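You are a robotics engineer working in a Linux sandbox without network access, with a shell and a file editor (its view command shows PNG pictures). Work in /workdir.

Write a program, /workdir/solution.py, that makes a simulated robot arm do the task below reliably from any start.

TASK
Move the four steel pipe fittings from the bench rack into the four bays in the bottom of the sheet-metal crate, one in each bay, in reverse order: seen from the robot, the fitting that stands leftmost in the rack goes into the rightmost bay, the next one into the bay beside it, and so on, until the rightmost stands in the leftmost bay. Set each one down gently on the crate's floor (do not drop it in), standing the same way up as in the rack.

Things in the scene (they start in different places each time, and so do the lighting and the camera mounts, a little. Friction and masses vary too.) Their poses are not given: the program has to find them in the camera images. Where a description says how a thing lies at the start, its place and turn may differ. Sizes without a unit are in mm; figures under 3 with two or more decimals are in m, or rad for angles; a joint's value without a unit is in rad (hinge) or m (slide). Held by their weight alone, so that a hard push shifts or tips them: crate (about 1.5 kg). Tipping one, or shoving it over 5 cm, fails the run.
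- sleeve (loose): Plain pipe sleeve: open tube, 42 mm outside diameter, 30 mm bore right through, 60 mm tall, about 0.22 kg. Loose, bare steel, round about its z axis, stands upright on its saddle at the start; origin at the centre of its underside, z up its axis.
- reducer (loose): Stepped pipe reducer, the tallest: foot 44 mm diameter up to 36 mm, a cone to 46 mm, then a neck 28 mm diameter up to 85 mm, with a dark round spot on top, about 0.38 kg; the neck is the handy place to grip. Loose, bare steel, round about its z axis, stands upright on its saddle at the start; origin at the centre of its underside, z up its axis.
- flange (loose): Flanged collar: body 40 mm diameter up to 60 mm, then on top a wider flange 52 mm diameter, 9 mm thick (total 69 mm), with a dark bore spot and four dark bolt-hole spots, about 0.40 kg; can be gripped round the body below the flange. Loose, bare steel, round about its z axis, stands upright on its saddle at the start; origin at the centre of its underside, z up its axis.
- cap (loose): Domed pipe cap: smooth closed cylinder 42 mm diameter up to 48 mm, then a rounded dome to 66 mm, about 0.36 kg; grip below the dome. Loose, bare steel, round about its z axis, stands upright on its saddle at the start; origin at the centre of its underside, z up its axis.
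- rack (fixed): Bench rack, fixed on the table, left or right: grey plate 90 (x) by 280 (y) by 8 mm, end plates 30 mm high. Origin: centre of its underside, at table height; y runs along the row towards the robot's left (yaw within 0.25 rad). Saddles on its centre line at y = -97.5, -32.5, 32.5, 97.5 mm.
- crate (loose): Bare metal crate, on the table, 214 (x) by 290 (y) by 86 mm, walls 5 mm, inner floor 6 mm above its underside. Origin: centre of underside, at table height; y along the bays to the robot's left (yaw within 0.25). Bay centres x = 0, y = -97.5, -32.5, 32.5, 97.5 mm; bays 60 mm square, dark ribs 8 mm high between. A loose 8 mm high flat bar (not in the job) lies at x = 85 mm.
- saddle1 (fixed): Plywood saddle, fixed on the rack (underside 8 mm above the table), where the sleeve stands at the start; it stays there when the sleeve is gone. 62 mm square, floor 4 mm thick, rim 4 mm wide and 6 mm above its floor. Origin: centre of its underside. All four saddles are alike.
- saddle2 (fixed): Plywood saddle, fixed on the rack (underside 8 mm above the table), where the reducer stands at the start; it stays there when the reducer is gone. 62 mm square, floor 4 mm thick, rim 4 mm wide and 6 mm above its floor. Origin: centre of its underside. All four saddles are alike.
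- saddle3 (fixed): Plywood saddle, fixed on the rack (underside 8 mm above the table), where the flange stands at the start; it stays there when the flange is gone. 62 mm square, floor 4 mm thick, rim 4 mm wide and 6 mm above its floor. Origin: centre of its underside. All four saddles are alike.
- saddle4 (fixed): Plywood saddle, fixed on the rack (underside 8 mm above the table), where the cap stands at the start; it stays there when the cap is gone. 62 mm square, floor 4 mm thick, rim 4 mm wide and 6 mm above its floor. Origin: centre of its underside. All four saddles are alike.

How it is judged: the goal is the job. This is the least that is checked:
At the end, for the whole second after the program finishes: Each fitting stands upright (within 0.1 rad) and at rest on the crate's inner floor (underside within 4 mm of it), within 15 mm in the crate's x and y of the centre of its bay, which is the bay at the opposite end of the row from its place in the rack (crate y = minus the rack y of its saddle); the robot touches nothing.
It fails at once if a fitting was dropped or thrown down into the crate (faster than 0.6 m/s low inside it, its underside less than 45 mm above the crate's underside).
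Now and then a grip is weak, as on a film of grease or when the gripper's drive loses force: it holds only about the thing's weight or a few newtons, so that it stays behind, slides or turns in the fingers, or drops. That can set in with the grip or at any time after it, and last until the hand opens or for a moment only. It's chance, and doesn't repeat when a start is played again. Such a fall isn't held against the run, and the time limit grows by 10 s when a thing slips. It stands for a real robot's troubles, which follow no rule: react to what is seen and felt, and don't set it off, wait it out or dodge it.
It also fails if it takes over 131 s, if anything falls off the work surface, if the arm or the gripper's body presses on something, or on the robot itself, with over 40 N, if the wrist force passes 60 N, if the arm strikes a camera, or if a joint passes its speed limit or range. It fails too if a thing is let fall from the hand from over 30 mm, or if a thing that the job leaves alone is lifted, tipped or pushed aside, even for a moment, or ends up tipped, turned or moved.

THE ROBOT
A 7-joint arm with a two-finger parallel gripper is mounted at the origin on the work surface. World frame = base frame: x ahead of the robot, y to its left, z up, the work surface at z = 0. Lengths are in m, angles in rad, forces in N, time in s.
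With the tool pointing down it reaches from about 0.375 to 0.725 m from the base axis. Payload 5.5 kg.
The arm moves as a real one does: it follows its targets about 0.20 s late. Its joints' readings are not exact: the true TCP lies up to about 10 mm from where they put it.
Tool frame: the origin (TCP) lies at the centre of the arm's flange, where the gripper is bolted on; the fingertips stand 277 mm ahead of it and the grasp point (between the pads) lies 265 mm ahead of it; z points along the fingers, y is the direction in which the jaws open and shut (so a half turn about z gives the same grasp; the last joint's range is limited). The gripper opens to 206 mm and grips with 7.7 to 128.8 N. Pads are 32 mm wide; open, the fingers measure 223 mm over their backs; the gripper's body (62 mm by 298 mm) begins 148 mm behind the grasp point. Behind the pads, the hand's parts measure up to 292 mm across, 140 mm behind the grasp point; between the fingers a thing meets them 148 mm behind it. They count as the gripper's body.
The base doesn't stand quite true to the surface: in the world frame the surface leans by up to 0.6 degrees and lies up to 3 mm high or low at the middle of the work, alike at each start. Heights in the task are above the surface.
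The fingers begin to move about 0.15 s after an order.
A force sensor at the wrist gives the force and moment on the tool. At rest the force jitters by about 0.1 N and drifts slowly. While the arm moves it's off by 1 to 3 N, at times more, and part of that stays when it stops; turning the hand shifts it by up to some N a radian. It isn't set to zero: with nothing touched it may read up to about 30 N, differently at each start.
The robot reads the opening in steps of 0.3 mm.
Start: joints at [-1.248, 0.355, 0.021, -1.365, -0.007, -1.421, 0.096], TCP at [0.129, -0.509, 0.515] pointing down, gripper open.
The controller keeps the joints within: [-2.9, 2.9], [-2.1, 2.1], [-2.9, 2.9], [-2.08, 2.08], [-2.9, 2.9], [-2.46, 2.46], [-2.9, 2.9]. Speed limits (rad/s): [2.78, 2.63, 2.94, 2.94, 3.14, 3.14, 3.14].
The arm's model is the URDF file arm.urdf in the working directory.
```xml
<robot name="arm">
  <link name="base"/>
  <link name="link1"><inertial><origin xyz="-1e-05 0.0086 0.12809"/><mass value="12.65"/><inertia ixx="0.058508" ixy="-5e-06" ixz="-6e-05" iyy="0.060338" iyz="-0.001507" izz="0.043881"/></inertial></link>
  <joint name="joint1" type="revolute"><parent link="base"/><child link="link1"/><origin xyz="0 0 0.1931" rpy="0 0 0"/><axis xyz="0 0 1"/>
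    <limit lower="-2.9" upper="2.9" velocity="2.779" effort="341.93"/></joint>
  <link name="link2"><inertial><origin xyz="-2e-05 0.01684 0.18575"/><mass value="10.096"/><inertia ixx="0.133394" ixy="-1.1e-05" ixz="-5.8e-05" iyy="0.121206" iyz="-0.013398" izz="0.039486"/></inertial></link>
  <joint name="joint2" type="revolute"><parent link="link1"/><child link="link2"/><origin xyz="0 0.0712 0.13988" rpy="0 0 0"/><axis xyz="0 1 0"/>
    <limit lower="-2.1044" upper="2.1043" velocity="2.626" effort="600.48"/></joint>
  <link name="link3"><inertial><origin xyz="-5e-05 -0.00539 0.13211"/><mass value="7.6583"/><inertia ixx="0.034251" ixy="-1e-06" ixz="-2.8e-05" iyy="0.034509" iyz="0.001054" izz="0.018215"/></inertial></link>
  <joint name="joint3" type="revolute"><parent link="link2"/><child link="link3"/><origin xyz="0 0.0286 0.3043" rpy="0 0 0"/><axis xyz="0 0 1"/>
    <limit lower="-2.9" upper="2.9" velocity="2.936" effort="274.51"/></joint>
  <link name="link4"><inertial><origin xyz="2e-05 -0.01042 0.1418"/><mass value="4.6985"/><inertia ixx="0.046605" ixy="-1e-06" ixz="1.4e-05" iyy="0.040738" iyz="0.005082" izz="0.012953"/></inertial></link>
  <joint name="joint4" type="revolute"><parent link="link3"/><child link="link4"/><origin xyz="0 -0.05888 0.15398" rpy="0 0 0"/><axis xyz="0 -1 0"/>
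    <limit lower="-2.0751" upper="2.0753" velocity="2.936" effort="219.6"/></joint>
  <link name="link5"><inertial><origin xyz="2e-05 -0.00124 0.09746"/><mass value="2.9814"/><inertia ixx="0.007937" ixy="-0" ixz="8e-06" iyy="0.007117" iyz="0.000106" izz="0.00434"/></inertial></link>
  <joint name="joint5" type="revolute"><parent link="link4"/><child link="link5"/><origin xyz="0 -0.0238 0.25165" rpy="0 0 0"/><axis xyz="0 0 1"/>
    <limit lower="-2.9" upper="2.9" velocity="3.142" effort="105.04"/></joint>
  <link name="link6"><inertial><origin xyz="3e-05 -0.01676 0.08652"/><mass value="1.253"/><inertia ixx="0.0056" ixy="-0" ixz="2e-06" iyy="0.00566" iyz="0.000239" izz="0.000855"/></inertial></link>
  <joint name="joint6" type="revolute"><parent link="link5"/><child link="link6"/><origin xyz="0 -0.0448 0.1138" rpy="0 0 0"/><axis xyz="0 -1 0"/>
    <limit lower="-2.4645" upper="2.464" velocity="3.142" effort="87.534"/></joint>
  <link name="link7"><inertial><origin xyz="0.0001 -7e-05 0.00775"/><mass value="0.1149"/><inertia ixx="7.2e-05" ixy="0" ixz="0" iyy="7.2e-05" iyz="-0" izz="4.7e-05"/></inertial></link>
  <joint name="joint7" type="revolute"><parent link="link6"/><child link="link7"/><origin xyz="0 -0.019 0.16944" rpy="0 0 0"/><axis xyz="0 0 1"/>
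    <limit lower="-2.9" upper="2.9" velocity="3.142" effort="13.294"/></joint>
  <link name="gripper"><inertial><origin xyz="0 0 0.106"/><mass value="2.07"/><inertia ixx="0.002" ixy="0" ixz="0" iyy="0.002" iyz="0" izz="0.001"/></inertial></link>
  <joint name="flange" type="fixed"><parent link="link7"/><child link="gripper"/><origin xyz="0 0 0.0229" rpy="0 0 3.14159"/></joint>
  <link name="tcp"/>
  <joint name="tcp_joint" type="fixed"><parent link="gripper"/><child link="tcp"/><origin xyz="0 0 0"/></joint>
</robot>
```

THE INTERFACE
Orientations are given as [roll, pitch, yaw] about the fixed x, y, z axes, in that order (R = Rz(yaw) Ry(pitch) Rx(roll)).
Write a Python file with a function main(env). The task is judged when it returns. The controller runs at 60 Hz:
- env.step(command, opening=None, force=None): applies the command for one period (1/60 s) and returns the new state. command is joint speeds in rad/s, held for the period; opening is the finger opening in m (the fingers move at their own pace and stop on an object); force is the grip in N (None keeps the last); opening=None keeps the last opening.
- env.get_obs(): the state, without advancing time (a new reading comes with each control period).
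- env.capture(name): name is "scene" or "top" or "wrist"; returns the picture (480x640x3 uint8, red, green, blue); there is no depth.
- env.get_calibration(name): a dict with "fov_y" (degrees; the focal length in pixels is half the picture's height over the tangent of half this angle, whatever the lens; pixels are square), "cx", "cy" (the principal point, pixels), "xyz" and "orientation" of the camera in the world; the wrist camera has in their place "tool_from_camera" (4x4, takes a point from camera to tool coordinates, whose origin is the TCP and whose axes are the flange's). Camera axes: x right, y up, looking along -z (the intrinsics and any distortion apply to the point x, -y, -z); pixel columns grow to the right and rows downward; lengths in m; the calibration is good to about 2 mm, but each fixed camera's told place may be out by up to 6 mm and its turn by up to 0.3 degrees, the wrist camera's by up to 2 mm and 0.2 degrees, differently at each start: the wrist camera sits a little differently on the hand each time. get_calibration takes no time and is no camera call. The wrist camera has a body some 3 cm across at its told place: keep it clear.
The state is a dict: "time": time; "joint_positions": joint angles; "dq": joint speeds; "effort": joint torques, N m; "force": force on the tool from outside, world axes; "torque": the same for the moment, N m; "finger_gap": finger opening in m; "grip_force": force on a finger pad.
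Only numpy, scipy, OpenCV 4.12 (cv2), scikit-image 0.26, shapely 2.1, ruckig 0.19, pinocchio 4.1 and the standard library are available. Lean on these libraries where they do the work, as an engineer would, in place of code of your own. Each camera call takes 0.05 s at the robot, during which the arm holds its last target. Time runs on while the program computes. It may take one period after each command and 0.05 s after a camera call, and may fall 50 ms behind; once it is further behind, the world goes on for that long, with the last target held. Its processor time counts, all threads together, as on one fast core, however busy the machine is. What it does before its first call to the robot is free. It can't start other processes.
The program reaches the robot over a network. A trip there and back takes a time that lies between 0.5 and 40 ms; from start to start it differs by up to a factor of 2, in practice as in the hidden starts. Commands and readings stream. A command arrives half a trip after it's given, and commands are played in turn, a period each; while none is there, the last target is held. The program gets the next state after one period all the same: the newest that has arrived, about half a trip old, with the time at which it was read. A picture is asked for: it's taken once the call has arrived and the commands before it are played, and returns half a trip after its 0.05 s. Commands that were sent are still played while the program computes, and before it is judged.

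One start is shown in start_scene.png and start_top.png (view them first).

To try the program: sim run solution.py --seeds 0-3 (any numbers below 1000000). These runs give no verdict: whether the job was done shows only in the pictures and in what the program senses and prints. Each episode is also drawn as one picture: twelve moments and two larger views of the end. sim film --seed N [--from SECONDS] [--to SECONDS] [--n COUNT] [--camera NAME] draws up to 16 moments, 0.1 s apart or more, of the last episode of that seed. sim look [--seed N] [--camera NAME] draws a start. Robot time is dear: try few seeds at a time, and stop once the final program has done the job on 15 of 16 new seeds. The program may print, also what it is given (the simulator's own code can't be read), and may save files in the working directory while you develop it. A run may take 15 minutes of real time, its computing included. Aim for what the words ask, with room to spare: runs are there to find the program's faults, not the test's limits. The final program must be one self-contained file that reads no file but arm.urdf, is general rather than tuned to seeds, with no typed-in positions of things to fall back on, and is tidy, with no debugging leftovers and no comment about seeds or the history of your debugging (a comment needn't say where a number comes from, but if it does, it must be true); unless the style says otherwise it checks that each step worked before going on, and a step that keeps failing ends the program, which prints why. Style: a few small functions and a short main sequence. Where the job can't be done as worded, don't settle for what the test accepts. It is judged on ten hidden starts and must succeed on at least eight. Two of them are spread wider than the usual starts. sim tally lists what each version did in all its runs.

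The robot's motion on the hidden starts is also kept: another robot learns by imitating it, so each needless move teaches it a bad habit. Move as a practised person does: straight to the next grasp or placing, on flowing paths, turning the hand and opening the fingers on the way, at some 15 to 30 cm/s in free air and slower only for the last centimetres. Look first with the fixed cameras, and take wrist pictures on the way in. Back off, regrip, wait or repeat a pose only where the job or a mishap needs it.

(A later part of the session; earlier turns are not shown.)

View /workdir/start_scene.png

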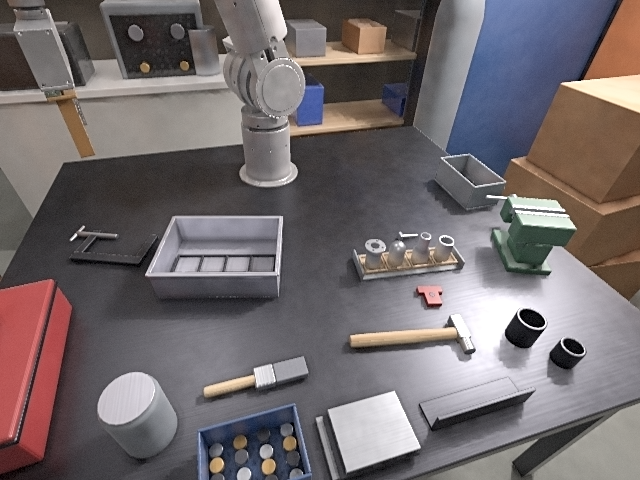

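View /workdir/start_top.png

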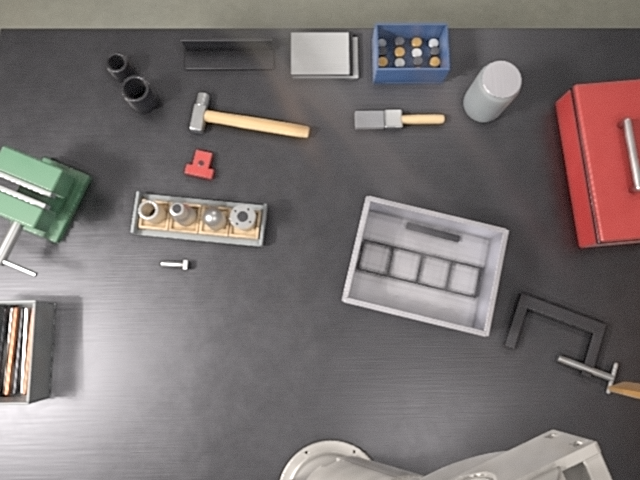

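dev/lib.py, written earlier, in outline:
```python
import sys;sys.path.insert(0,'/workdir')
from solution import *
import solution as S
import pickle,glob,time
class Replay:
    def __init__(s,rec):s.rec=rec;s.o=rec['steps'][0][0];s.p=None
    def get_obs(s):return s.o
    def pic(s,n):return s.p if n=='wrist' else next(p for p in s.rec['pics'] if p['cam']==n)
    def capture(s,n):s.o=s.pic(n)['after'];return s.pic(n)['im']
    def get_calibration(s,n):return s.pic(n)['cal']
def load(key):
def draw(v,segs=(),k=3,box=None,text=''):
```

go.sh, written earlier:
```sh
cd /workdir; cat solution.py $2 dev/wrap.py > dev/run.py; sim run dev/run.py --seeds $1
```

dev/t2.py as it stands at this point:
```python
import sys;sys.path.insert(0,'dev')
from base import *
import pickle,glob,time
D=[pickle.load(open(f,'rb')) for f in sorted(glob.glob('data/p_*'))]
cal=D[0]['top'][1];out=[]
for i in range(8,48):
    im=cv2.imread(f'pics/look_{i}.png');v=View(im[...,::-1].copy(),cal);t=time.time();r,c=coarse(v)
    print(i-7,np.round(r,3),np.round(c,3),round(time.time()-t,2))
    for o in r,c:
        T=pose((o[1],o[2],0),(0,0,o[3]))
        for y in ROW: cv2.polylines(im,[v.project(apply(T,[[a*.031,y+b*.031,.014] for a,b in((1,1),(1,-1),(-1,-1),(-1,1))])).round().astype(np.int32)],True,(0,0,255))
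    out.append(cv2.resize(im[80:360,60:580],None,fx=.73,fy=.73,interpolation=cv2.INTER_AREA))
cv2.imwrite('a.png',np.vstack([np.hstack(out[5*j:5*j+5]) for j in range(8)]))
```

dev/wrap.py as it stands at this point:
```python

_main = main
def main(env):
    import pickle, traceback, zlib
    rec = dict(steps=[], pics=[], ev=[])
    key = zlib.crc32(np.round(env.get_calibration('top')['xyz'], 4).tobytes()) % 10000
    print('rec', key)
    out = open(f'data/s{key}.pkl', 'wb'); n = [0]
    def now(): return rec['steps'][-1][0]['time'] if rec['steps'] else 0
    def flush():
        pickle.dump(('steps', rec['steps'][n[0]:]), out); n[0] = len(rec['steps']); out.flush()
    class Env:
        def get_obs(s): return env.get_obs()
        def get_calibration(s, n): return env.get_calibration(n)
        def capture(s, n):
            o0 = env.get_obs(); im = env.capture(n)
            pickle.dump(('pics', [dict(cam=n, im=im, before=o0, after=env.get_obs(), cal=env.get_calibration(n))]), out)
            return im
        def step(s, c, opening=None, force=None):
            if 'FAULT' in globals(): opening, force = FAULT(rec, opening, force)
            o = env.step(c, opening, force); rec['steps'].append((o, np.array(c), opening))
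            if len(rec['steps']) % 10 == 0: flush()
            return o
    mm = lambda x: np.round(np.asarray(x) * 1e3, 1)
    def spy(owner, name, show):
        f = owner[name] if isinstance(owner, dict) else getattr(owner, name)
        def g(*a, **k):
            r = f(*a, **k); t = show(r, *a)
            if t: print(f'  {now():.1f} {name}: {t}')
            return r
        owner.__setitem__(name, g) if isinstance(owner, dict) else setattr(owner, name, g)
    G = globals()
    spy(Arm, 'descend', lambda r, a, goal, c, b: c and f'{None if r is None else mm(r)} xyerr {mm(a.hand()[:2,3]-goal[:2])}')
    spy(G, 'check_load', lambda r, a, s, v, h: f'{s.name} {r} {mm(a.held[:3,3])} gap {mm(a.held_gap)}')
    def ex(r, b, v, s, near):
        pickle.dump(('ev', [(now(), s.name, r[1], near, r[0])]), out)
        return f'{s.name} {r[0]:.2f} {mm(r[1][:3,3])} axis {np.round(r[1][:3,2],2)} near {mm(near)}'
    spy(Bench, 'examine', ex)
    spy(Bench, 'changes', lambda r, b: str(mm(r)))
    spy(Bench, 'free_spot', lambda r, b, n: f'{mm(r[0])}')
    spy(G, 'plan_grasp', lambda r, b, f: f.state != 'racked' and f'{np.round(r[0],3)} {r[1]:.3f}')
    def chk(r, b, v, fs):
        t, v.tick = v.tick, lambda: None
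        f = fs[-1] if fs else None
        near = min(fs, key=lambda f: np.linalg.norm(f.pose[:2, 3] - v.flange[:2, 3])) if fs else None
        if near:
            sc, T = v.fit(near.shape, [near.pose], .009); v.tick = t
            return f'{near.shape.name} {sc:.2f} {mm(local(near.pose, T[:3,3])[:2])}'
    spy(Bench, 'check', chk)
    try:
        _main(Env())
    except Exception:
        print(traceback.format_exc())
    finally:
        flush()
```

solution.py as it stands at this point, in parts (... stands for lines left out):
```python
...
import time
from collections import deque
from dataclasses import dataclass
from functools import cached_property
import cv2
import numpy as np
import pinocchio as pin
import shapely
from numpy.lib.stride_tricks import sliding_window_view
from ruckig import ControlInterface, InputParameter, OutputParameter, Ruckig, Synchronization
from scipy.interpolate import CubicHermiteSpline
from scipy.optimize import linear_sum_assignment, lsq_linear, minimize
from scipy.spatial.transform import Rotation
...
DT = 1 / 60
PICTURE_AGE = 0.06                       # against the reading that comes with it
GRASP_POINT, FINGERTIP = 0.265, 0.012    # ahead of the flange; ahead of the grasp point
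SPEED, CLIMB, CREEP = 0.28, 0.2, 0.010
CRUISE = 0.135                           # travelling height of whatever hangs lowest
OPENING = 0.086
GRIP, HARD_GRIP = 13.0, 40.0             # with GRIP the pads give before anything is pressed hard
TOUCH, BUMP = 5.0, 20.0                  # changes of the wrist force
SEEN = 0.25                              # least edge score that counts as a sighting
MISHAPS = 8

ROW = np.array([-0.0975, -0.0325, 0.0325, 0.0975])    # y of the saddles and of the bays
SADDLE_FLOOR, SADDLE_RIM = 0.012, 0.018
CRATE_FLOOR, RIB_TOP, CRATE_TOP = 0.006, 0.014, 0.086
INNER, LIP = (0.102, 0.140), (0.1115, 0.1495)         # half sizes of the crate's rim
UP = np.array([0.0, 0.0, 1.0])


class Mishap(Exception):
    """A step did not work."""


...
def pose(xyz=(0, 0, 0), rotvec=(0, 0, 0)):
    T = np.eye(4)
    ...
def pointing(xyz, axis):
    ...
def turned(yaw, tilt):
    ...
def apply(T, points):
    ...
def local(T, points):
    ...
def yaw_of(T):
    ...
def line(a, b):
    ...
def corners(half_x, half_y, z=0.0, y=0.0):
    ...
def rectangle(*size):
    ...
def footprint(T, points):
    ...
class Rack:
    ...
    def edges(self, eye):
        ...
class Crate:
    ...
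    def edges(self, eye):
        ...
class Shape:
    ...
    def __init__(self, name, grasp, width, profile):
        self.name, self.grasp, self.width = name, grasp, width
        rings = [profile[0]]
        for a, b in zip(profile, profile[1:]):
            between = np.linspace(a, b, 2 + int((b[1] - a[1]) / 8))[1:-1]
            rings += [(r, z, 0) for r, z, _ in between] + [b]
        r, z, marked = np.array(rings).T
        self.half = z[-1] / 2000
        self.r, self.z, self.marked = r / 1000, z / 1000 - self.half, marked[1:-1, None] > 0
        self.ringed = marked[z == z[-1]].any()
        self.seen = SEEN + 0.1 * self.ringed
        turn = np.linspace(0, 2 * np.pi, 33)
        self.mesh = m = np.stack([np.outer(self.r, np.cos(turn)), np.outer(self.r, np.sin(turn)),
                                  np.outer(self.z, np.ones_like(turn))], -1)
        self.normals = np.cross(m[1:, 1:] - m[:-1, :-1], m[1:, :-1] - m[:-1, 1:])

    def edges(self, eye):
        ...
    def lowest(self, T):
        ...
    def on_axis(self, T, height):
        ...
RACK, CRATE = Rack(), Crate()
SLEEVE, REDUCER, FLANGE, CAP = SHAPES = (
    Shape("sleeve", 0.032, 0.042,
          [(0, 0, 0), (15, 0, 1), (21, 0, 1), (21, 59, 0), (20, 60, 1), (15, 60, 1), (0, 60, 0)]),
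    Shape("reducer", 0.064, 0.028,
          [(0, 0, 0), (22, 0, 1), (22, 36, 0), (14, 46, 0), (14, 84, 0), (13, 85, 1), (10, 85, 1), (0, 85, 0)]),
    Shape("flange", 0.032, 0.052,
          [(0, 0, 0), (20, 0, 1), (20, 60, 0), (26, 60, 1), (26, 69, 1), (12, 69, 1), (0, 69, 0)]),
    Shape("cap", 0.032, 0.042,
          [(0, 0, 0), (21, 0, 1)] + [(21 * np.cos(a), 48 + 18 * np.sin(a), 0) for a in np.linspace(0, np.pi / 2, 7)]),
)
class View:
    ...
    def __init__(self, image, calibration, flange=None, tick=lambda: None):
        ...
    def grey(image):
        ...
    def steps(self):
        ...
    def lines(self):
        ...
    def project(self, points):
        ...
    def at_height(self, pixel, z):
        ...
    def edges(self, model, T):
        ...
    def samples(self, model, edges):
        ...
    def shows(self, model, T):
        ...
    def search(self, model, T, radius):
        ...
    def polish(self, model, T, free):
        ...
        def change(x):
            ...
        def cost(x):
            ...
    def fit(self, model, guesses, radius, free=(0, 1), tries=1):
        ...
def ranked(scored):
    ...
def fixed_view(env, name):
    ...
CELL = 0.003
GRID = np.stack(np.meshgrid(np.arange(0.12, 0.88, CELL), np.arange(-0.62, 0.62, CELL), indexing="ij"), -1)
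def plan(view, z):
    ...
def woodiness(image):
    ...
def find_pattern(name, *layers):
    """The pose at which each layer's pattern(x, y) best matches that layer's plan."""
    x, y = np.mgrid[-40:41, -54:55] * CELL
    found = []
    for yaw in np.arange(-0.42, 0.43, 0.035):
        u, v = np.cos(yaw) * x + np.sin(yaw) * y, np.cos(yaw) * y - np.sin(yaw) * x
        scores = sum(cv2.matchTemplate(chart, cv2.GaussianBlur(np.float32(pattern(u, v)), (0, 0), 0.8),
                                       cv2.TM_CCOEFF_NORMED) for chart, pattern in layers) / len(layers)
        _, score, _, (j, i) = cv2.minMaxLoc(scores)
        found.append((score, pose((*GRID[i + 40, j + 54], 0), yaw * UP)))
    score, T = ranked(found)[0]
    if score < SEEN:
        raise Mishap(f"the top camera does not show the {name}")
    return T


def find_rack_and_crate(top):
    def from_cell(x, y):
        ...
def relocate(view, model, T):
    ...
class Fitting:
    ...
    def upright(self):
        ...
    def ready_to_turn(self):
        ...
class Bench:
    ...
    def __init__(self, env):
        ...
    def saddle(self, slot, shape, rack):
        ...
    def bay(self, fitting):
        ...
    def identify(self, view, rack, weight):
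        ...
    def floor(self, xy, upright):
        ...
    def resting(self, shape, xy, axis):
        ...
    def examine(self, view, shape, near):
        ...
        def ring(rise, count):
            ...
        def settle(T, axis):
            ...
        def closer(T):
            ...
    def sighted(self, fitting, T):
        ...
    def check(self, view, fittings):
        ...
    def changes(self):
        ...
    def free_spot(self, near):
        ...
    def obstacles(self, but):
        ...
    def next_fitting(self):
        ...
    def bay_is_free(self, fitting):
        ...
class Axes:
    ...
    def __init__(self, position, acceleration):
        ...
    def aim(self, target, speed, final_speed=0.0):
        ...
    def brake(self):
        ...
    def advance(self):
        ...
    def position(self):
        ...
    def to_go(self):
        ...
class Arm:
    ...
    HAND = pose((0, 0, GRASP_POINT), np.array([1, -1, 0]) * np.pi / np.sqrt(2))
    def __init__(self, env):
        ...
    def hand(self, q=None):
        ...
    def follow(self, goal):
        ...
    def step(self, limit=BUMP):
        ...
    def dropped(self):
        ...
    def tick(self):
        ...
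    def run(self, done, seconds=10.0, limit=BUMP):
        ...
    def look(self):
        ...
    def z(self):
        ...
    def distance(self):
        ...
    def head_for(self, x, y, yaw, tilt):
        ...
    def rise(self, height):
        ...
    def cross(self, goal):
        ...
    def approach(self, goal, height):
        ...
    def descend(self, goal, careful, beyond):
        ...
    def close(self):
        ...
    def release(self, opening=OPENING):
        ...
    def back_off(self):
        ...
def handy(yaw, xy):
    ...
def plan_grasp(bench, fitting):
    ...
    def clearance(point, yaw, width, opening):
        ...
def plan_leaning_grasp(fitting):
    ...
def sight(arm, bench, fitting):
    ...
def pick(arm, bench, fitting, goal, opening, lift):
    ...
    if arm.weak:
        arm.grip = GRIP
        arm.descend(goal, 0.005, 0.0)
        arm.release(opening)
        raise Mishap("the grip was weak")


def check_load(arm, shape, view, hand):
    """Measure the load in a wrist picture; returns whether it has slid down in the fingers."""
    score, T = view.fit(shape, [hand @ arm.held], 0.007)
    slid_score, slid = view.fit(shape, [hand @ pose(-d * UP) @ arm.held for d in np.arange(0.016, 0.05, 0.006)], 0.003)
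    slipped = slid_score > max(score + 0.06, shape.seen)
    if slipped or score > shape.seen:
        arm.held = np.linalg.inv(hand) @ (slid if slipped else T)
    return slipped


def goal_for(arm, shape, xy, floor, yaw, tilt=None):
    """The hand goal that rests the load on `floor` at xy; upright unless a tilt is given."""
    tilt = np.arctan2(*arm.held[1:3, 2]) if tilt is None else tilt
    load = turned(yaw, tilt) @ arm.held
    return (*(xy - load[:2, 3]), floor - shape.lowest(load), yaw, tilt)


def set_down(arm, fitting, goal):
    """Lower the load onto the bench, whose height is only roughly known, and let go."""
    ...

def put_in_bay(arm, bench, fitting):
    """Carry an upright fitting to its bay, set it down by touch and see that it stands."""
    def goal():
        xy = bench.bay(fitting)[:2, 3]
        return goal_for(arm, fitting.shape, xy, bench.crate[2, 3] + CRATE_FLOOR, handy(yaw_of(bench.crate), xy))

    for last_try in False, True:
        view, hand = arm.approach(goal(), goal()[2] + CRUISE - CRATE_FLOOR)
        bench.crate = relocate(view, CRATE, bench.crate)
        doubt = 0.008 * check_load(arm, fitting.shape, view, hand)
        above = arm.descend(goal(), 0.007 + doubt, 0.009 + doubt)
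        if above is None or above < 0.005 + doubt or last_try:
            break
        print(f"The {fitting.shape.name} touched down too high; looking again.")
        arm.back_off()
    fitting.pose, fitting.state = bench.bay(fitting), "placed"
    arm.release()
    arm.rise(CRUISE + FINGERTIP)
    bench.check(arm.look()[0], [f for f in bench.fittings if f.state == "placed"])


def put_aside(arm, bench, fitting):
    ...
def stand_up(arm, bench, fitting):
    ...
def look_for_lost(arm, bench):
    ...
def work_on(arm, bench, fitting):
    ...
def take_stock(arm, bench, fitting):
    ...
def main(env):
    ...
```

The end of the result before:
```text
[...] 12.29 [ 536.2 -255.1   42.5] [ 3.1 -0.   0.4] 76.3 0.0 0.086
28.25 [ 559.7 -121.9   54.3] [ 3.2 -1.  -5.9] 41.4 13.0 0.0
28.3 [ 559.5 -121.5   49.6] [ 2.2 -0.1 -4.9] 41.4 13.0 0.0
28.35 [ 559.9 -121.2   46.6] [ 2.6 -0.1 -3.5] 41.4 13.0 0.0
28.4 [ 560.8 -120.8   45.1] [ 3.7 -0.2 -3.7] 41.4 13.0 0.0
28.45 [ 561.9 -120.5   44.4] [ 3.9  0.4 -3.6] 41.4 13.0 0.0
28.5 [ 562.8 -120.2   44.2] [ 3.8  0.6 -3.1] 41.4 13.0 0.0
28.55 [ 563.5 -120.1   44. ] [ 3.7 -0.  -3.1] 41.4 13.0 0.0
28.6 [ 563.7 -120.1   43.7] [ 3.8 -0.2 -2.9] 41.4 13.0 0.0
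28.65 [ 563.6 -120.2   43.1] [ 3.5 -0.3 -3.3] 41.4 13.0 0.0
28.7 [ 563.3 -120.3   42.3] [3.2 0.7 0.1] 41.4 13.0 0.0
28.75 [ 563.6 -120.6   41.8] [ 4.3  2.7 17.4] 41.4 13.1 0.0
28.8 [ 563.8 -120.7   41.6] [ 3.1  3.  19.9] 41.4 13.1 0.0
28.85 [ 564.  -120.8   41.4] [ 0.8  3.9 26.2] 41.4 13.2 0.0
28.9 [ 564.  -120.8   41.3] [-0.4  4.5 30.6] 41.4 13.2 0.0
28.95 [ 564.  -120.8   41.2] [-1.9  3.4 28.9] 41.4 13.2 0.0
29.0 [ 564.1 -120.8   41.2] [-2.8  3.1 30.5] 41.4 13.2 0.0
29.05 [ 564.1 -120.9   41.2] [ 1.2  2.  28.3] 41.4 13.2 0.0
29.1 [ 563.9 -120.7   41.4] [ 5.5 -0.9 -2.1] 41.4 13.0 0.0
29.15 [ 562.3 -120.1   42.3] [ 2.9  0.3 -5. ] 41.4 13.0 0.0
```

```bash
cd /workdir; python3 - <<'E'
s=open('solution.py').read()
def rep(a,b):
    global s
    assert s.count(a)==1,(s.count(a),a)
    s=s.replace(a,b)
rep("self.r, self.z, self.marked = r / 1000,","self.r, self.z, self.marked = FACETED * r / 1000,")
rep("UP = np.array","FACETED = 0.975                          # the fittings look this much slimmer than their size\nUP = np.array")
rep('''    found = []
    for yaw in np.arange(-0.42''','''    grain = 0.02 * (np.indices(GRID.shape[:2]).sum(0) % 2).astype(np.float32)    # so that blank areas score nothing
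    found = []
    for yaw in np.arange(-0.42''')
rep("cv2.matchTemplate(chart, ","cv2.matchTemplate(chart + grain, ")
a=s.index("def check_load");b=s.index("def goal_for")
s=s[:a]+'''def check_load(arm, shape, view, hand):
    """Measure the load in a wrist picture; returns whether it has slid down in the fingers."""
    fits = []
    for slide in np.arange(0, 0.05, 0.004):
        score, T = view.search(shape, hand @ pose(-slide * UP) @ arm.held, 0.0015 if shape.ringed else 0.004)
        fits.append((score - 0.04 * (slide > 0), slide, T))
    score, slide, T = ranked(fits)[0]
    if score < SEEN:
        return True
    arm.held[1:3, 3] = local(hand, T[:3, 3])[1:]
    return slide > 0


'''+s[b:]
open('solution.py','w').write(s)
E
cat > dev/t22.py <<'E'
from lib import *
np.set_printoptions(precision=2,suppress=True,linewidth=220)
for key,tr in list(TRUTH.items())+[('3405','scrf')]:
    rec,a,V=load(key);b=Bench(a.env);W=[v for v in V if v.cam=='wrist'];order=[f.slot for f in b.fittings]
    if key=='3405':
        del W[8];W2=[]
        for i in range(4):
            v0,v2,v3=W[3*i:3*i+3];o=next(o for o,_,_ in rec['steps'] if o['time']>v0.t and o['grip_force']>12)
            class X:hand=a.hand(o['joint_positions'])
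            W2+=[v0,X,v2,v3]
        W=W2
    for n in range(len(W)//4):
        v0,v1,v2=W[4*n:4*n+3];s=KIND[tr[order[n]]]
        if v2.gap<.025:continue
        R=relocate(v0,RACK,b.rack);T=b.saddle(order[n],s,R);sc,T1=v0.fit(s,[T],.006)
        if s.ringed:T=T1
        a.held=pointing(local(v1.hand,T[:3,3])*[0,1,1],UP);h0=a.held.copy()
        sc2=np.array([v2.search(s,v2.hand@pose(-d*UP)@h0,.0015 if s.ringed else .004)[0] for d in np.arange(0,.03,.004)])
        r=check_load(a,s,v2,v2.hand);print(key,s.name[0],round(sc,2),local(b.saddle(order[n],s,R),T1[:3,3])[:2]*1e3,r,(a.held-h0)[1:3,3]*1e3,sc2)
cal=V[0]
import solution
rec=pickle.load(open('data/r1450.pkl','rb'));cal=rec['pics'][0]['cal']
for i in range(8,48):
    v=View(cv2.imread(f'pics/look_{i}.png')[...,::-1].copy(),cal);r,c=find_rack_and_crate(v);print(i-7,r[:2,3],round(v.fit(RACK,[r],.02)[0],2),c[:2,3],round(v.fit(CRATE,[c],.02)[0],2),end=' | ' if i%2==0 else '\n')
E
python3 dev/t22.py
```

```text
2233 f 0.61 [2.48 3.39] False [ 1.81 -0.01] [0.34 0.22 0.13 0.14 0.14 0.26 0.3  0.28]
2233 c 0.58 [ 0.54 -2.52] False [ 0.   -0.01] [0.54 0.54 0.46 0.4  0.36 0.39 0.42 0.43]
2233 s 0.52 [ 1.11 -2.92] False [ 1.88 -0.  ] [0.29 0.29 0.22 0.16 0.15 0.08 0.06 0.16]
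2233 r 0.3 [ 1.17 -3.48] False [2. 0.] [0.5  0.43 0.38 0.25 0.2  0.12 0.09 0.11]
1450 c 0.46 [ 0.79 -3.55] False [ 0.72 -0.  ] [0.51 0.49 0.43 0.4  0.35 0.29 0.2  0.17]
1450 f 0.75 [-0.31  3.29] False [-1.8   0.01] [0.52 0.56 0.5  0.42 0.37 0.29 0.25 0.17]
1450 r 0.77 [1.25 1.8 ] False [ 0.66 -0.  ] [0.58 0.61 0.56 0.46 0.36 0.24 0.15 0.11]
1450 s 0.7 [1.23 3.44] False [-0.63  0.  ] [0.52 0.52 0.49 0.5  0.53 0.38 0.29 0.27]
7543 s 0.77 [-1.38  1.55] False [ 1.87 -0.01] [0.43 0.4  0.41 0.39 0.32 0.19 0.18 0.13]
7543 r 0.75 [ 1.87 -1.18] True [0. 0.] [0.17 0.21 0.24 0.14 0.11 0.11 0.11 0.12]
7543 c 0.46 [ 3.06 -1.82] True [-2.17 -3.98] [0.44 0.49 0.44 0.37 0.34 0.36 0.39 0.42]
7543 f 0.83 [1.19 0.44] False [-0.6   0.01] [0.41 0.41 0.39 0.3  0.2  0.16 0.14 0.2 ]
8574 f 0.74 [ 2.33 -0.98] False [0.59 0.  ] [0.55 0.54 0.45 0.36 0.27 0.28 0.22 0.19]
1920 s 0.74 [ 0.37 -0.58] True [  1.97 -12.02] [0.51 0.55 0.56 0.57 0.51 0.38 0.3  0.27]
8073 r 0.71 [0.98 1.3 ] False [-0.    0.01] [0.48 0.46 0.43 0.4  0.36 0.23 0.23 0.1 ]
8073 c 0.45 [-1.32 -1.46] False [-1.4   0.01] [0.5  0.52 0.47 0.38 0.34 0.32 0.29 0.27]
8073 f 0.52 [-0.43 -1.84] True [ 1.22 -4.  ] [0.41 0.46 0.42 0.35 0.31 0.17 0.15 0.16]
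8073 s 0.57 [2.58 0.29] False [-0.62  0.01] [0.53 0.53 0.43 0.43 0.38 0.32 0.21 0.21]
2625 c 0.49 [-0.1  -0.03] False [ 1.41 -0.01] [0.52 0.51 0.43 0.38 0.3  0.22 0.21 0.21]
3405 f 0.75 [-0.61  1.59] True [  0.63 -12.  ] [0.38 0.49 0.57 0.59 0.52 0.39 0.25 0.18]
3405 r 0.57 [ 0.25 -2.93] False [1.97 0.  ] [0.58 0.48 0.44 0.27 0.13 0.11 0.08 0.07]
3405 c 0.42 [ 2.88 -0.97] False [-4.19  0.01] [0.36 0.38 0.39 0.35 0.39 0.37 0.32 0.28]
3405 s 0.58 [1.19 0.48] False [ 1.9 -0. ] [0.48 0.43 0.44 0.33 0.27 0.22 0.19 0.15]
1 [0.62 0.14] 0.42 [ 0.64 -0.19] 0.59 | 2 [ 0.54 -0.2 ] 0.44 [0.61 0.26] 0.49
3 [0.55 0.23] 0.43 [ 0.58 -0.17] 0.61 | 4 [ 0.57 -0.11] 0.45 [0.6 0.3] 0.61
5 [0.56 0.19] 0.3 [ 0.48 -0.21] 0.65 | 6 [ 0.6  -0.19] 0.42 [0.62 0.21] 0.44
7 [0.45 0.27] 0.34 [ 0.64 -0.16] 0.56 | 8 [ 0.62 -0.15] 0.42 [0.51 0.19] 0.45
9 [0.45 0.16] 0.54 [ 0.6  -0.13] 0.66 | 10 [ 0.62 -0.28] 0.4 [0.51 0.2 ] 0.49
11 [ 0.55 -0.22] 0.45 [0.43 0.18] 0.61 | 12 [0.5  0.29] 0.28 [ 0.62 -0.23] 0.61
13 [0.48 0.24] 0.4 [ 0.48 -0.22] 0.55 | 14 [0.49 0.13] 0.43 [ 0.64 -0.18] 0.5
15 [ 0.56 -0.08] 0.42 [0.49 0.29] 0.63 | 16 [0.5  0.23] 0.46 [ 0.45 -0.13] 0.62
17 [ 0.51 -0.25] 0.41 [0.54 0.25] 0.43 | 18 [0.56 0.26] 0.4 [ 0.57 -0.16] 0.58
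19 [0.55 0.36] 0.35 [ 0.63 -0.14] 0.62 | 20 [0.54 0.12] 0.42 [ 0.59 -0.21] 0.53
21 [ 0.58 -0.23] 0.35 [0.52 0.2 ] 0.38 | 22 [0.52 0.16] 0.34 [ 0.49 -0.19] 0.4
23 [ 0.63 -0.13] 0.42 [0.59 0.22] 0.63 | 24 [0.5  0.28] 0.31 [ 0.57 -0.21] 0.61
25 [ 0.63 -0.24] 0.4 [0.6  0.24] 0.67 | 26 [ 0.54 -0.14] 0.42 [0.54 0.28] 0.56
27 [0.53 0.26] 0.42 [ 0.59 -0.2 ] 0.64 | 28 [ 0.63 -0.09] 0.41 [0.5  0.26] 0.62
29 [ 0.56 -0.31] 0.3 [0.43 0.08] 0.47 | 30 [ 0.6  -0.09] 0.36 [0.61 0.36] 0.49
31 [0.53 0.34] 0.32 [ 0.55 -0.12] 0.62 | 32 [0.65 0.15] 0.26 [ 0.62 -0.26] 0.41
33 [0.62 0.13] 0.27 [ 0.43 -0.21] 0.41 | 34 [ 0.59 -0.08] 0.39 [0.48 0.35] 0.57
35 [0.48 0.15] 0.29 [ 0.6 -0.3] 0.35 | 36 [ 0.46 -0.2 ] 0.37 [0.66 0.35] 0.32
37 [0.49 0.25] 0.31 [ 0.44 -0.13] 0.56 | 38 [ 0.56 -0.33] 0.37 [0.52 0.14] 0.54
39 [0.59 0.28] 0.38 [ 0.56 -0.21] 0.55 | 40 [0.62 0.14] 0.45 [ 0.5  -0.22] 0.68
```

```bash
cd /workdir; python3 - <<'E'
s=open('solution.py').read()
def rep(a,b):
    global s
    assert s.count(a)==1,(s.count(a),a)
    s=s.replace(a,b)
a=s.index("def check_load");b=s.index("def goal_for")
s=s[:a]+'''def measure_load(view, hand, shape, gripped):
    """The load's pose in the hand, and how far it has slid down since it was `gripped`."""
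    fits = []
    for slide in np.arange(0, 0.05, 0.004):
        score, T = view.search(shape, hand @ pose(-slide * UP) @ gripped, 0.0015 if shape.ringed else 0.004)
        fits.append((score - 0.06 * (slide > 0) - slide, slide, local(hand, T[:3, 3]) * [0, 1, 1]))
    score, slide, centre = ranked(fits)[0]
    return (pointing(centre, gripped[:3, 2]), slide) if score > SEEN else (gripped, 0.0)


'''+s[b:]
rep('''    for last_try in False, True:
''','''    gripped = arm.held
    for last_try in False, True:
''')
rep('''        doubt = 0.008 * check_load(arm, fitting.shape, view, hand)
        above = arm.descend(goal(), 0.007 + doubt, 0.009 + doubt)
''','''        arm.held, slide = measure_load(view, hand, fitting.shape, gripped)
        doubt = 0.005 * (slide > 0)
        above = arm.descend(goal(), 0.007 + doubt, 0.009 + slide)
''')
open('solution.py','w').write(s)
s=open('dev/wrap.py').read()
s=s.replace("""spy(G, 'check_load', lambda r, a, s, v, h: f'{s.name} {r} {mm(a.held[:3,3])} gap {mm(a.held_gap)}')""","""spy(G, 'measure_load', lambda r, v, h, s, g: f'{s.name} slide {mm(r[1])} {mm(r[0][1:3,3])} from {mm(g[1:3,3])}')""")
open('dev/wrap.py','w').write(s)
E
bash dev/go.sh 2-3
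```

```text
seed 2: ran (41.9 s, 0.09 s of it while the program computed)
  peaks (forces smoothed over 0.04 s; joint_speed as a share of its limit): {'wrist_N': 26.08, 'joint_speed': 0.27}
  printed:
    rec 4534
      7.3 measure_load: flange slide 0.0 [1.4 0.7] from [0.8 0.7]
      9.2 descend: 0.2 xyerr [0.6 0.3]
      10.0 check: flange 0.71 [0.4 0.3]
    Trouble with the sleeve at 14.0 s: the hand bumped into something.
      17.7 measure_load: sleeve slide 16.0 [  1.7 -19.2] from [ 0.3 -3.2]
      21.6 descend: -16.6 xyerr [0.5 0.2]
      22.5 check: sleeve 0.71 [ 0.6 -2.5]
    Trouble with the cap at 25.9 s: the hand bumped into something.
      29.2 measure_load: cap slide 0.0 [-1.3 -0.2] from [ 0.1 -0.2]
      31.1 descend: -0.7 xyerr [0.6 0.2]
      31.9 check: cap 0.54 [0.3 0.2]
    Trouble with the reducer at 34.8 s: the hand bumped into something.
      37.6 measure_load: reducer slide 0.0 [ -0.8 -21.9] from [ -0.1 -21.9]
      39.4 descend: -0.3 xyerr [0.6 0.1]
      40.1 check: reducer 0.67 [1.1 0.1]
    All four stand in their bays.
seed 3: ran (37.91 s, 0.09 s of it while the program computed)
  peaks (forces smoothed over 0.04 s; joint_speed as a share of its limit): {'wrist_N': 29.57, 'joint_speed': 0.27}
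  printed:
    rec 3405
      8.7 measure_load: flange slide 0.0 [0.7 1.3] from [0.1 1.3]
      10.7 descend: -0.9 xyerr [ 0.6 -0.4]
      11.5 check: flange 0.57 [ 0.7 -2.3]
      17.8 measure_load: reducer slide 0.0 [  1.9 -22.4] from [ -0.1 -22.4]
      19.5 descend: 0.3 xyerr [ 0.6 -0.2]
      20.2 check: reducer 0.61 [1.1 0.8]
      25.9 measure_load: cap slide 0.0 [-2.4 -0.5] from [-0.3 -0.5]
      27.8 descend: -0.2 xyerr [ 0.6 -0.2]
      28.7 check: cap 0.42 [ 0.8 -0.2]
      33.4 measure_load: sleeve slide 0.0 [ 1.7 -3.4] from [-0.2 -3.4]
      35.2 descend: 0.2 xyerr [ 0.6 -0. ]
      36.1 check: sleeve 0.52 [ 1.  -0.4]
    All four stand in their bays.
seed 2 drawn, picture: /workdir/pics/film_18_2.png
seed 3 drawn, picture: /workdir/pics/film_18_3.png
2 run
```

```bash
cd /workdir; cat > dev/t23.py <<'E'
from lib import *
np.set_printoptions(precision=2,suppress=True,linewidth=220)
rec,a,V=load('4534');q=rec['steps'][0][0]['joint_positions'].copy()
for o,c,op in rec['steps']:
    t=o['time'];q=q+c*DT
    if 13.2<t<14.6 and round(t*60)%3==0:print(round(t,2),np.round(a.hand(q)[:3,3]*1e3,1),np.round(a.hand(o['joint_positions'])[:3,3]*1e3,1),np.round(o['force'],1),round(o['finger_gap']*1e3,1),round(o['grip_force'],1),op)
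out=[]
for key,i,y in(('4534',6,.0003),(1920,4,-.001),('3405',12,0),(1450,16,.001),(7543,4,-.001)):
    rec,a,V=load(key);v=V[i];h=pose((0,y,-.003));sc,T=v.fit(SLEEVE,[v.hand@h],.002);out.append(draw(v,[v.edges(SLEEVE,T)],4,(235,200,335,340),f'{sc:.2f}'))
    print([(r,round(float(np.vdot(cv2.remap(v.lines,x[0][None],None,1),x[1])),2)) for r in np.arange(13,22,.5).tolist() for m in [np.c_[np.cos(np.linspace(0,6.28,40))*r/1e3,np.sin(np.linspace(0,6.28,40))*r/1e3,np.full(40,.03)]] for x in [v.samples(SLEEVE,apply(T,np.stack([m[:-1],m[1:]],1)))]])
sheet(out,5)
E
python3 dev/t23.py
```

View /workdir/a.png

```text
13.21 [ 525.1 -251.1   71. ] [ 526.2 -251.8  103.4] [ 0.1 -3.4 -9.7] 86.1 0.0 0.086
13.24 [ 525.1 -251.1   64.9] [ 526.7 -251.9   99.2] [ 0.5 -2.3 -9.3] 86.1 0.0 0.086
13.26 [ 525.1 -251.1   62. ] [ 526.9 -251.8   96.9] [ 0.3 -0.2 -8.7] 86.1 0.0 0.086
13.29 [ 525.1 -251.1   56.4] [ 527.  -251.7   91.8] [ 0.4 -1.5 -9.2] 86.1 0.0 0.086
13.31 [ 525.1 -251.1   53.9] [ 527.  -251.7   89.1] [ 0.2 -1.1 -9.6] 86.1 0.0 0.086
13.34 [ 525.2 -251.1   49.3] [ 526.9 -251.5   83.5] [ -0.   -2.7 -11. ] 86.1 0.0 0.086
13.36 [ 525.2 -251.1   47.3] [ 526.8 -251.4   80.6] [  0.1  -2.4 -11. ] 86.1 0.0 0.086
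13.39 [ 525.2 -251.1   44.1] [ 526.4 -251.2   74.7] [  1.1  -2.5 -11.5] 86.1 0.0 0.086
13.41 [ 525.2 -251.1   42.8] [ 526.2 -251.    71.7] [ -0.7  -2.8 -11.2] 86.1 0.0 0.086
13.44 [ 525.2 -251.1   40.8] [ 525.8 -250.7   66. ] [ -0.2  -2.  -11.5] 86.1 0.0 0.086
13.46 [ 525.2 -251.1   40.1] [ 525.6 -250.6   63.2] [  0.1  -3.3 -10. ] 86.1 0.0 0.086
13.49 [ 525.2 -251.1   39.2] [ 525.1 -250.3   57.9] [ -0.3  -2.4 -11.6] 86.1 0.0 0.086
13.51 [ 525.2 -251.1   38.9] [ 524.9 -250.2   55.5] [  0.2  -2.3 -11.1] 86.1 0.0 0.086
13.54 [ 525.2 -251.1   38.7] [ 524.5 -249.9   51.1] [ -0.7  -2.  -11.9] 86.1 0.0 0.0
13.56 [ 525.2 -251.1   38.6] [ 524.3 -249.8   49.2] [ -0.4  -2.4 -11.5] 86.1 0.0 0.0
13.59 [ 525.2 -251.1   38.6] [ 524.1 -249.7   45.9] [ -1.6  -3.3 -12.6] 86.1 0.0 0.0
13.61 [ 525.2 -251.1   38.6] [ 524.  -249.8   44.6] [ -1.   -3.8 -11.4] 86.1 0.0 0.0
13.64 [ 525.2 -251.1   38.6] [ 524.  -250.    42.6] [ -0.2  -3.1 -11.2] 86.1 0.0 0.0
13.66 [ 525.2 -251.1   38.6] [ 524.1 -250.1   41.8] [ -0.3  -2.9 -11.2] 86.1 0.0 0.0
13.69 [ 525.2 -251.1   38.6] [ 524.4 -250.4   40.8] [ -0.3  -2.9 -11.2] 84.2 0.0 0.0
13.71 [ 525.2 -251.1   38.6] [ 524.7 -250.5   40.5] [ -0.8  -3.  -11.2] 81.8 0.0 0.0
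13.74 [ 525.2 -251.1   38.6] [ 525.2 -250.9   40.2] [ -0.6  -3.4 -11.4] 75.8 0.0 0.0
13.76 [ 525.2 -251.1   38.6] [ 525.4 -251.    40.2] [ -0.5  -3.1 -10.5] 72.1 0.0 0.0
13.79 [ 525.2 -251.1   38.6] [ 525.9 -251.3   40.1] [ -0.4  -3.3 -10.4] 64.4 0.0 0.0
13.81 [ 525.2 -251.1   38.6] [ 526.1 -251.4   40.1] [-0.2 -3.1 -9.9] 60.2 0.0 0.0
13.84 [ 525.2 -251.1   38.6] [ 526.3 -251.6   40. ] [ -0.1  -3.2 -10.3] 52.0 0.0 0.0
13.86 [ 525.2 -251.1   38.6] [ 526.4 -251.6   39.9] [ -0.   -3.2 -10.4] 47.8 0.0 0.0
13.89 [ 525.2 -251.1   38.6] [ 526.5 -251.7   39.8] [-0.2 -2.3 -5.1] 41.4 11.6 0.0
13.91 [ 525.2 -251.1   38.6] [ 526.5 -251.7   39.8] [-0.3 -1.5  0.5] 41.4 13.0 0.0
13.94 [ 525.2 -251.1   38.7] [ 526.5 -251.7   39.7] [-0.6 -0.1  9.1] 41.4 13.0 0.0
13.96 [ 525.2 -251.1   38.7] [ 526.5 -251.7   39.7] [-1.3  0.6 10.3] 41.4 13.0 0.0
13.99 [ 525.2 -251.1   39.1] [ 526.5 -251.7   39.7] [-3.7  1.5 13.3] 41.4 13.1 0.0
14.01 [ 525.3 -251.1   39.4] [ 526.5 -251.7   39.6] [-4.2  1.1 13.4] 41.4 13.1 0.0
14.04 [ 525.6 -251.3   40.5] [ 526.6 -251.8   39.6] [-4.1  1.1 13.2] 41.4 13.0 0.0
14.06 [ 525.8 -251.4   41.3] [ 526.6 -251.8   39.6] [-3.4  0.8 13. ] 41.4 13.1 0.0
14.09 [ 526.2 -251.6   43.3] [ 526.6 -251.8   39.6] [-4.   1.4 15.3] 41.4 13.1 0.0
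14.11 [ 526.3 -251.6   44.5] [ 526.7 -251.9   39.6] [-3.1  0.5 13.4] 41.4 13.1 0.0
14.14 [ 526.5 -251.7   47. ] [ 526.7 -251.9   39.6] [-3.8  1.4 14.4] 41.4 13.1 0.0
14.16 [ 526.5 -251.7   48.4] [ 526.7 -252.    39.5] [-3.4  0.9 14.1] 41.4 13.1 0.0
14.19 [ 526.5 -251.7   51. ] [ 526.8 -252.    39.5] [-3.7  0.8 13.2] 41.4 13.0 0.0
14.21 [ 526.5 -251.7   52.4] [ 526.8 -252.    39.5] [-2.5  0.   9.8] 41.4 13.0 0.0
14.24 [ 526.5 -251.7   54.8] [ 526.6 -251.9   39.7] [ 1.5 -3.7 -9.9] 41.4 12.9 0.0
14.26 [ 526.5 -251.7   55.9] [ 526.3 -251.8   39.9] [ -0.4  -2.6 -14.1] 41.4 12.9 0.0
14.29 [ 526.5 -251.7   57.7] [ 525.4 -251.4   40.6] [  0.3  -2.4 -14.7] 41.4 12.9 0.0
14.31 [ 526.5 -251.7   58.3] [ 524.9 -251.1   41.1] [  0.2  -1.9 -14.7] 41.4 12.9 0.0
14.34 [ 526.5 -251.7   59.2] [ 524.  -250.7   42.7] [ -0.7  -1.9 -15.1] 41.4 12.9 0.0
14.36 [ 526.5 -251.7   59.4] [ 523.7 -250.5   43.7] [ -0.9  -2.8 -13.7] 41.4 12.9 0.0
14.39 [ 526.5 -251.7   59.7] [ 523.7 -250.5   46.2] [ -1.   -3.1 -14.1] 41.4 12.9 0.0
14.41 [ 526.5 -251.7   59.7] [ 523.9 -250.6   47.5] [ -0.8  -3.1 -13.2] 41.4 12.9 0.0
14.44 [ 526.5 -251.7   59.7] [ 524.8 -251.    50.3] [ -0.6  -3.2 -11.6] 41.4 12.9 0.0
14.46 [ 526.5 -251.7   59.7] [ 525.3 -251.3   51.7] [ -0.8  -2.4 -12.5] 41.4 12.9 0.0
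14.49 [ 526.5 -251.7   59.7] [ 526.5 -251.8   54.3] [  0.4  -3.1 -11.7] 41.4 12.9 0.0
14.51 [ 526.5 -251.7   59.7] [ 527.  -252.    55.4] [ -0.2  -3.3 -11.9] 41.4 12.9 0.0
14.54 [ 526.5 -251.7   59.7] [ 527.8 -252.4   57.3] [ -0.8  -3.5 -11.9] 41.4 12.9 0.0
14.56 [ 526.5 -251.7   59.7] [ 528.1 -252.5   58. ] [ -0.3  -2.5 -11.8] 41.4 12.9 0.0
14.59 [ 526.5 -251.7   59.7] [ 528.4 -252.6   59.1] [ -0.3  -2.3 -10.9] 41.4 12.9 0.0
[(13.0, 0.28), (13.5, 0.35), (14.0, 0.38), (14.5, 0.42), (15.0, 0.46), (15.5, 0.39), (16.0, 0.31), (16.5, 0.38), (17.0, 0.52), (17.5, 0.58), (18.0, 0.56), (18.5, 0.43), (19.0, 0.4), (19.5, 0.42), (20.0, 0.45), (20.5, 0.36), (21.0, 0.27), (21.5, 0.23)]
[(13.0, 0.18), (13.5, 0.29), (14.0, 0.4), (14.5, 0.42), (15.0, 0.37), (15.5, 0.31), (16.0, 0.43), (16.5, 0.53), (17.0, 0.58), (17.5, 0.6), (18.0, 0.61), (18.5, 0.57), (19.0, 0.62), (19.5, 0.59), (20.0, 0.46), (20.5, 0.31), (21.0, 0.21), (21.5, 0.17)]
[(13.0, 0.02), (13.5, 0.03), (14.0, 0.19), (14.5, 0.39), (15.0, 0.53), (15.5, 0.57), (16.0, 0.57), (16.5, 0.5), (17.0, 0.5), (17.5, 0.5), (18.0, 0.52), (18.5, 0.58), (19.0, 0.66), (19.5, 0.63), (20.0, 0.49), (20.5, 0.33), (21.0, 0.16), (21.5, 0.11)]
[(13.0, 0.02), (13.5, 0.01), (14.0, 0.17), (14.5, 0.44), (15.0, 0.6), (15.5, 0.67), (16.0, 0.62), (16.5, 0.5), (17.0, 0.48), (17.5, 0.48), (18.0, 0.51), (18.5, 0.51), (19.0, 0.54), (19.5, 0.59), (20.0, 0.57), (20.5, 0.47), (21.0, 0.33), (21.5, 0.19)]
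[(13.0, 0.09), (13.5, 0.13), (14.0, 0.26), (14.5, 0.39), (15.0, 0.42), (15.5, 0.38), (16.0, 0.34), (16.5, 0.36), (17.0, 0.38), (17.5, 0.45), (18.0, 0.44), (18.5, 0.4), (19.0, 0.37), (19.5, 0.43), (20.0, 0.44), (20.5, 0.36), (21.0, 0.28), (21.5, 0.3)]
```

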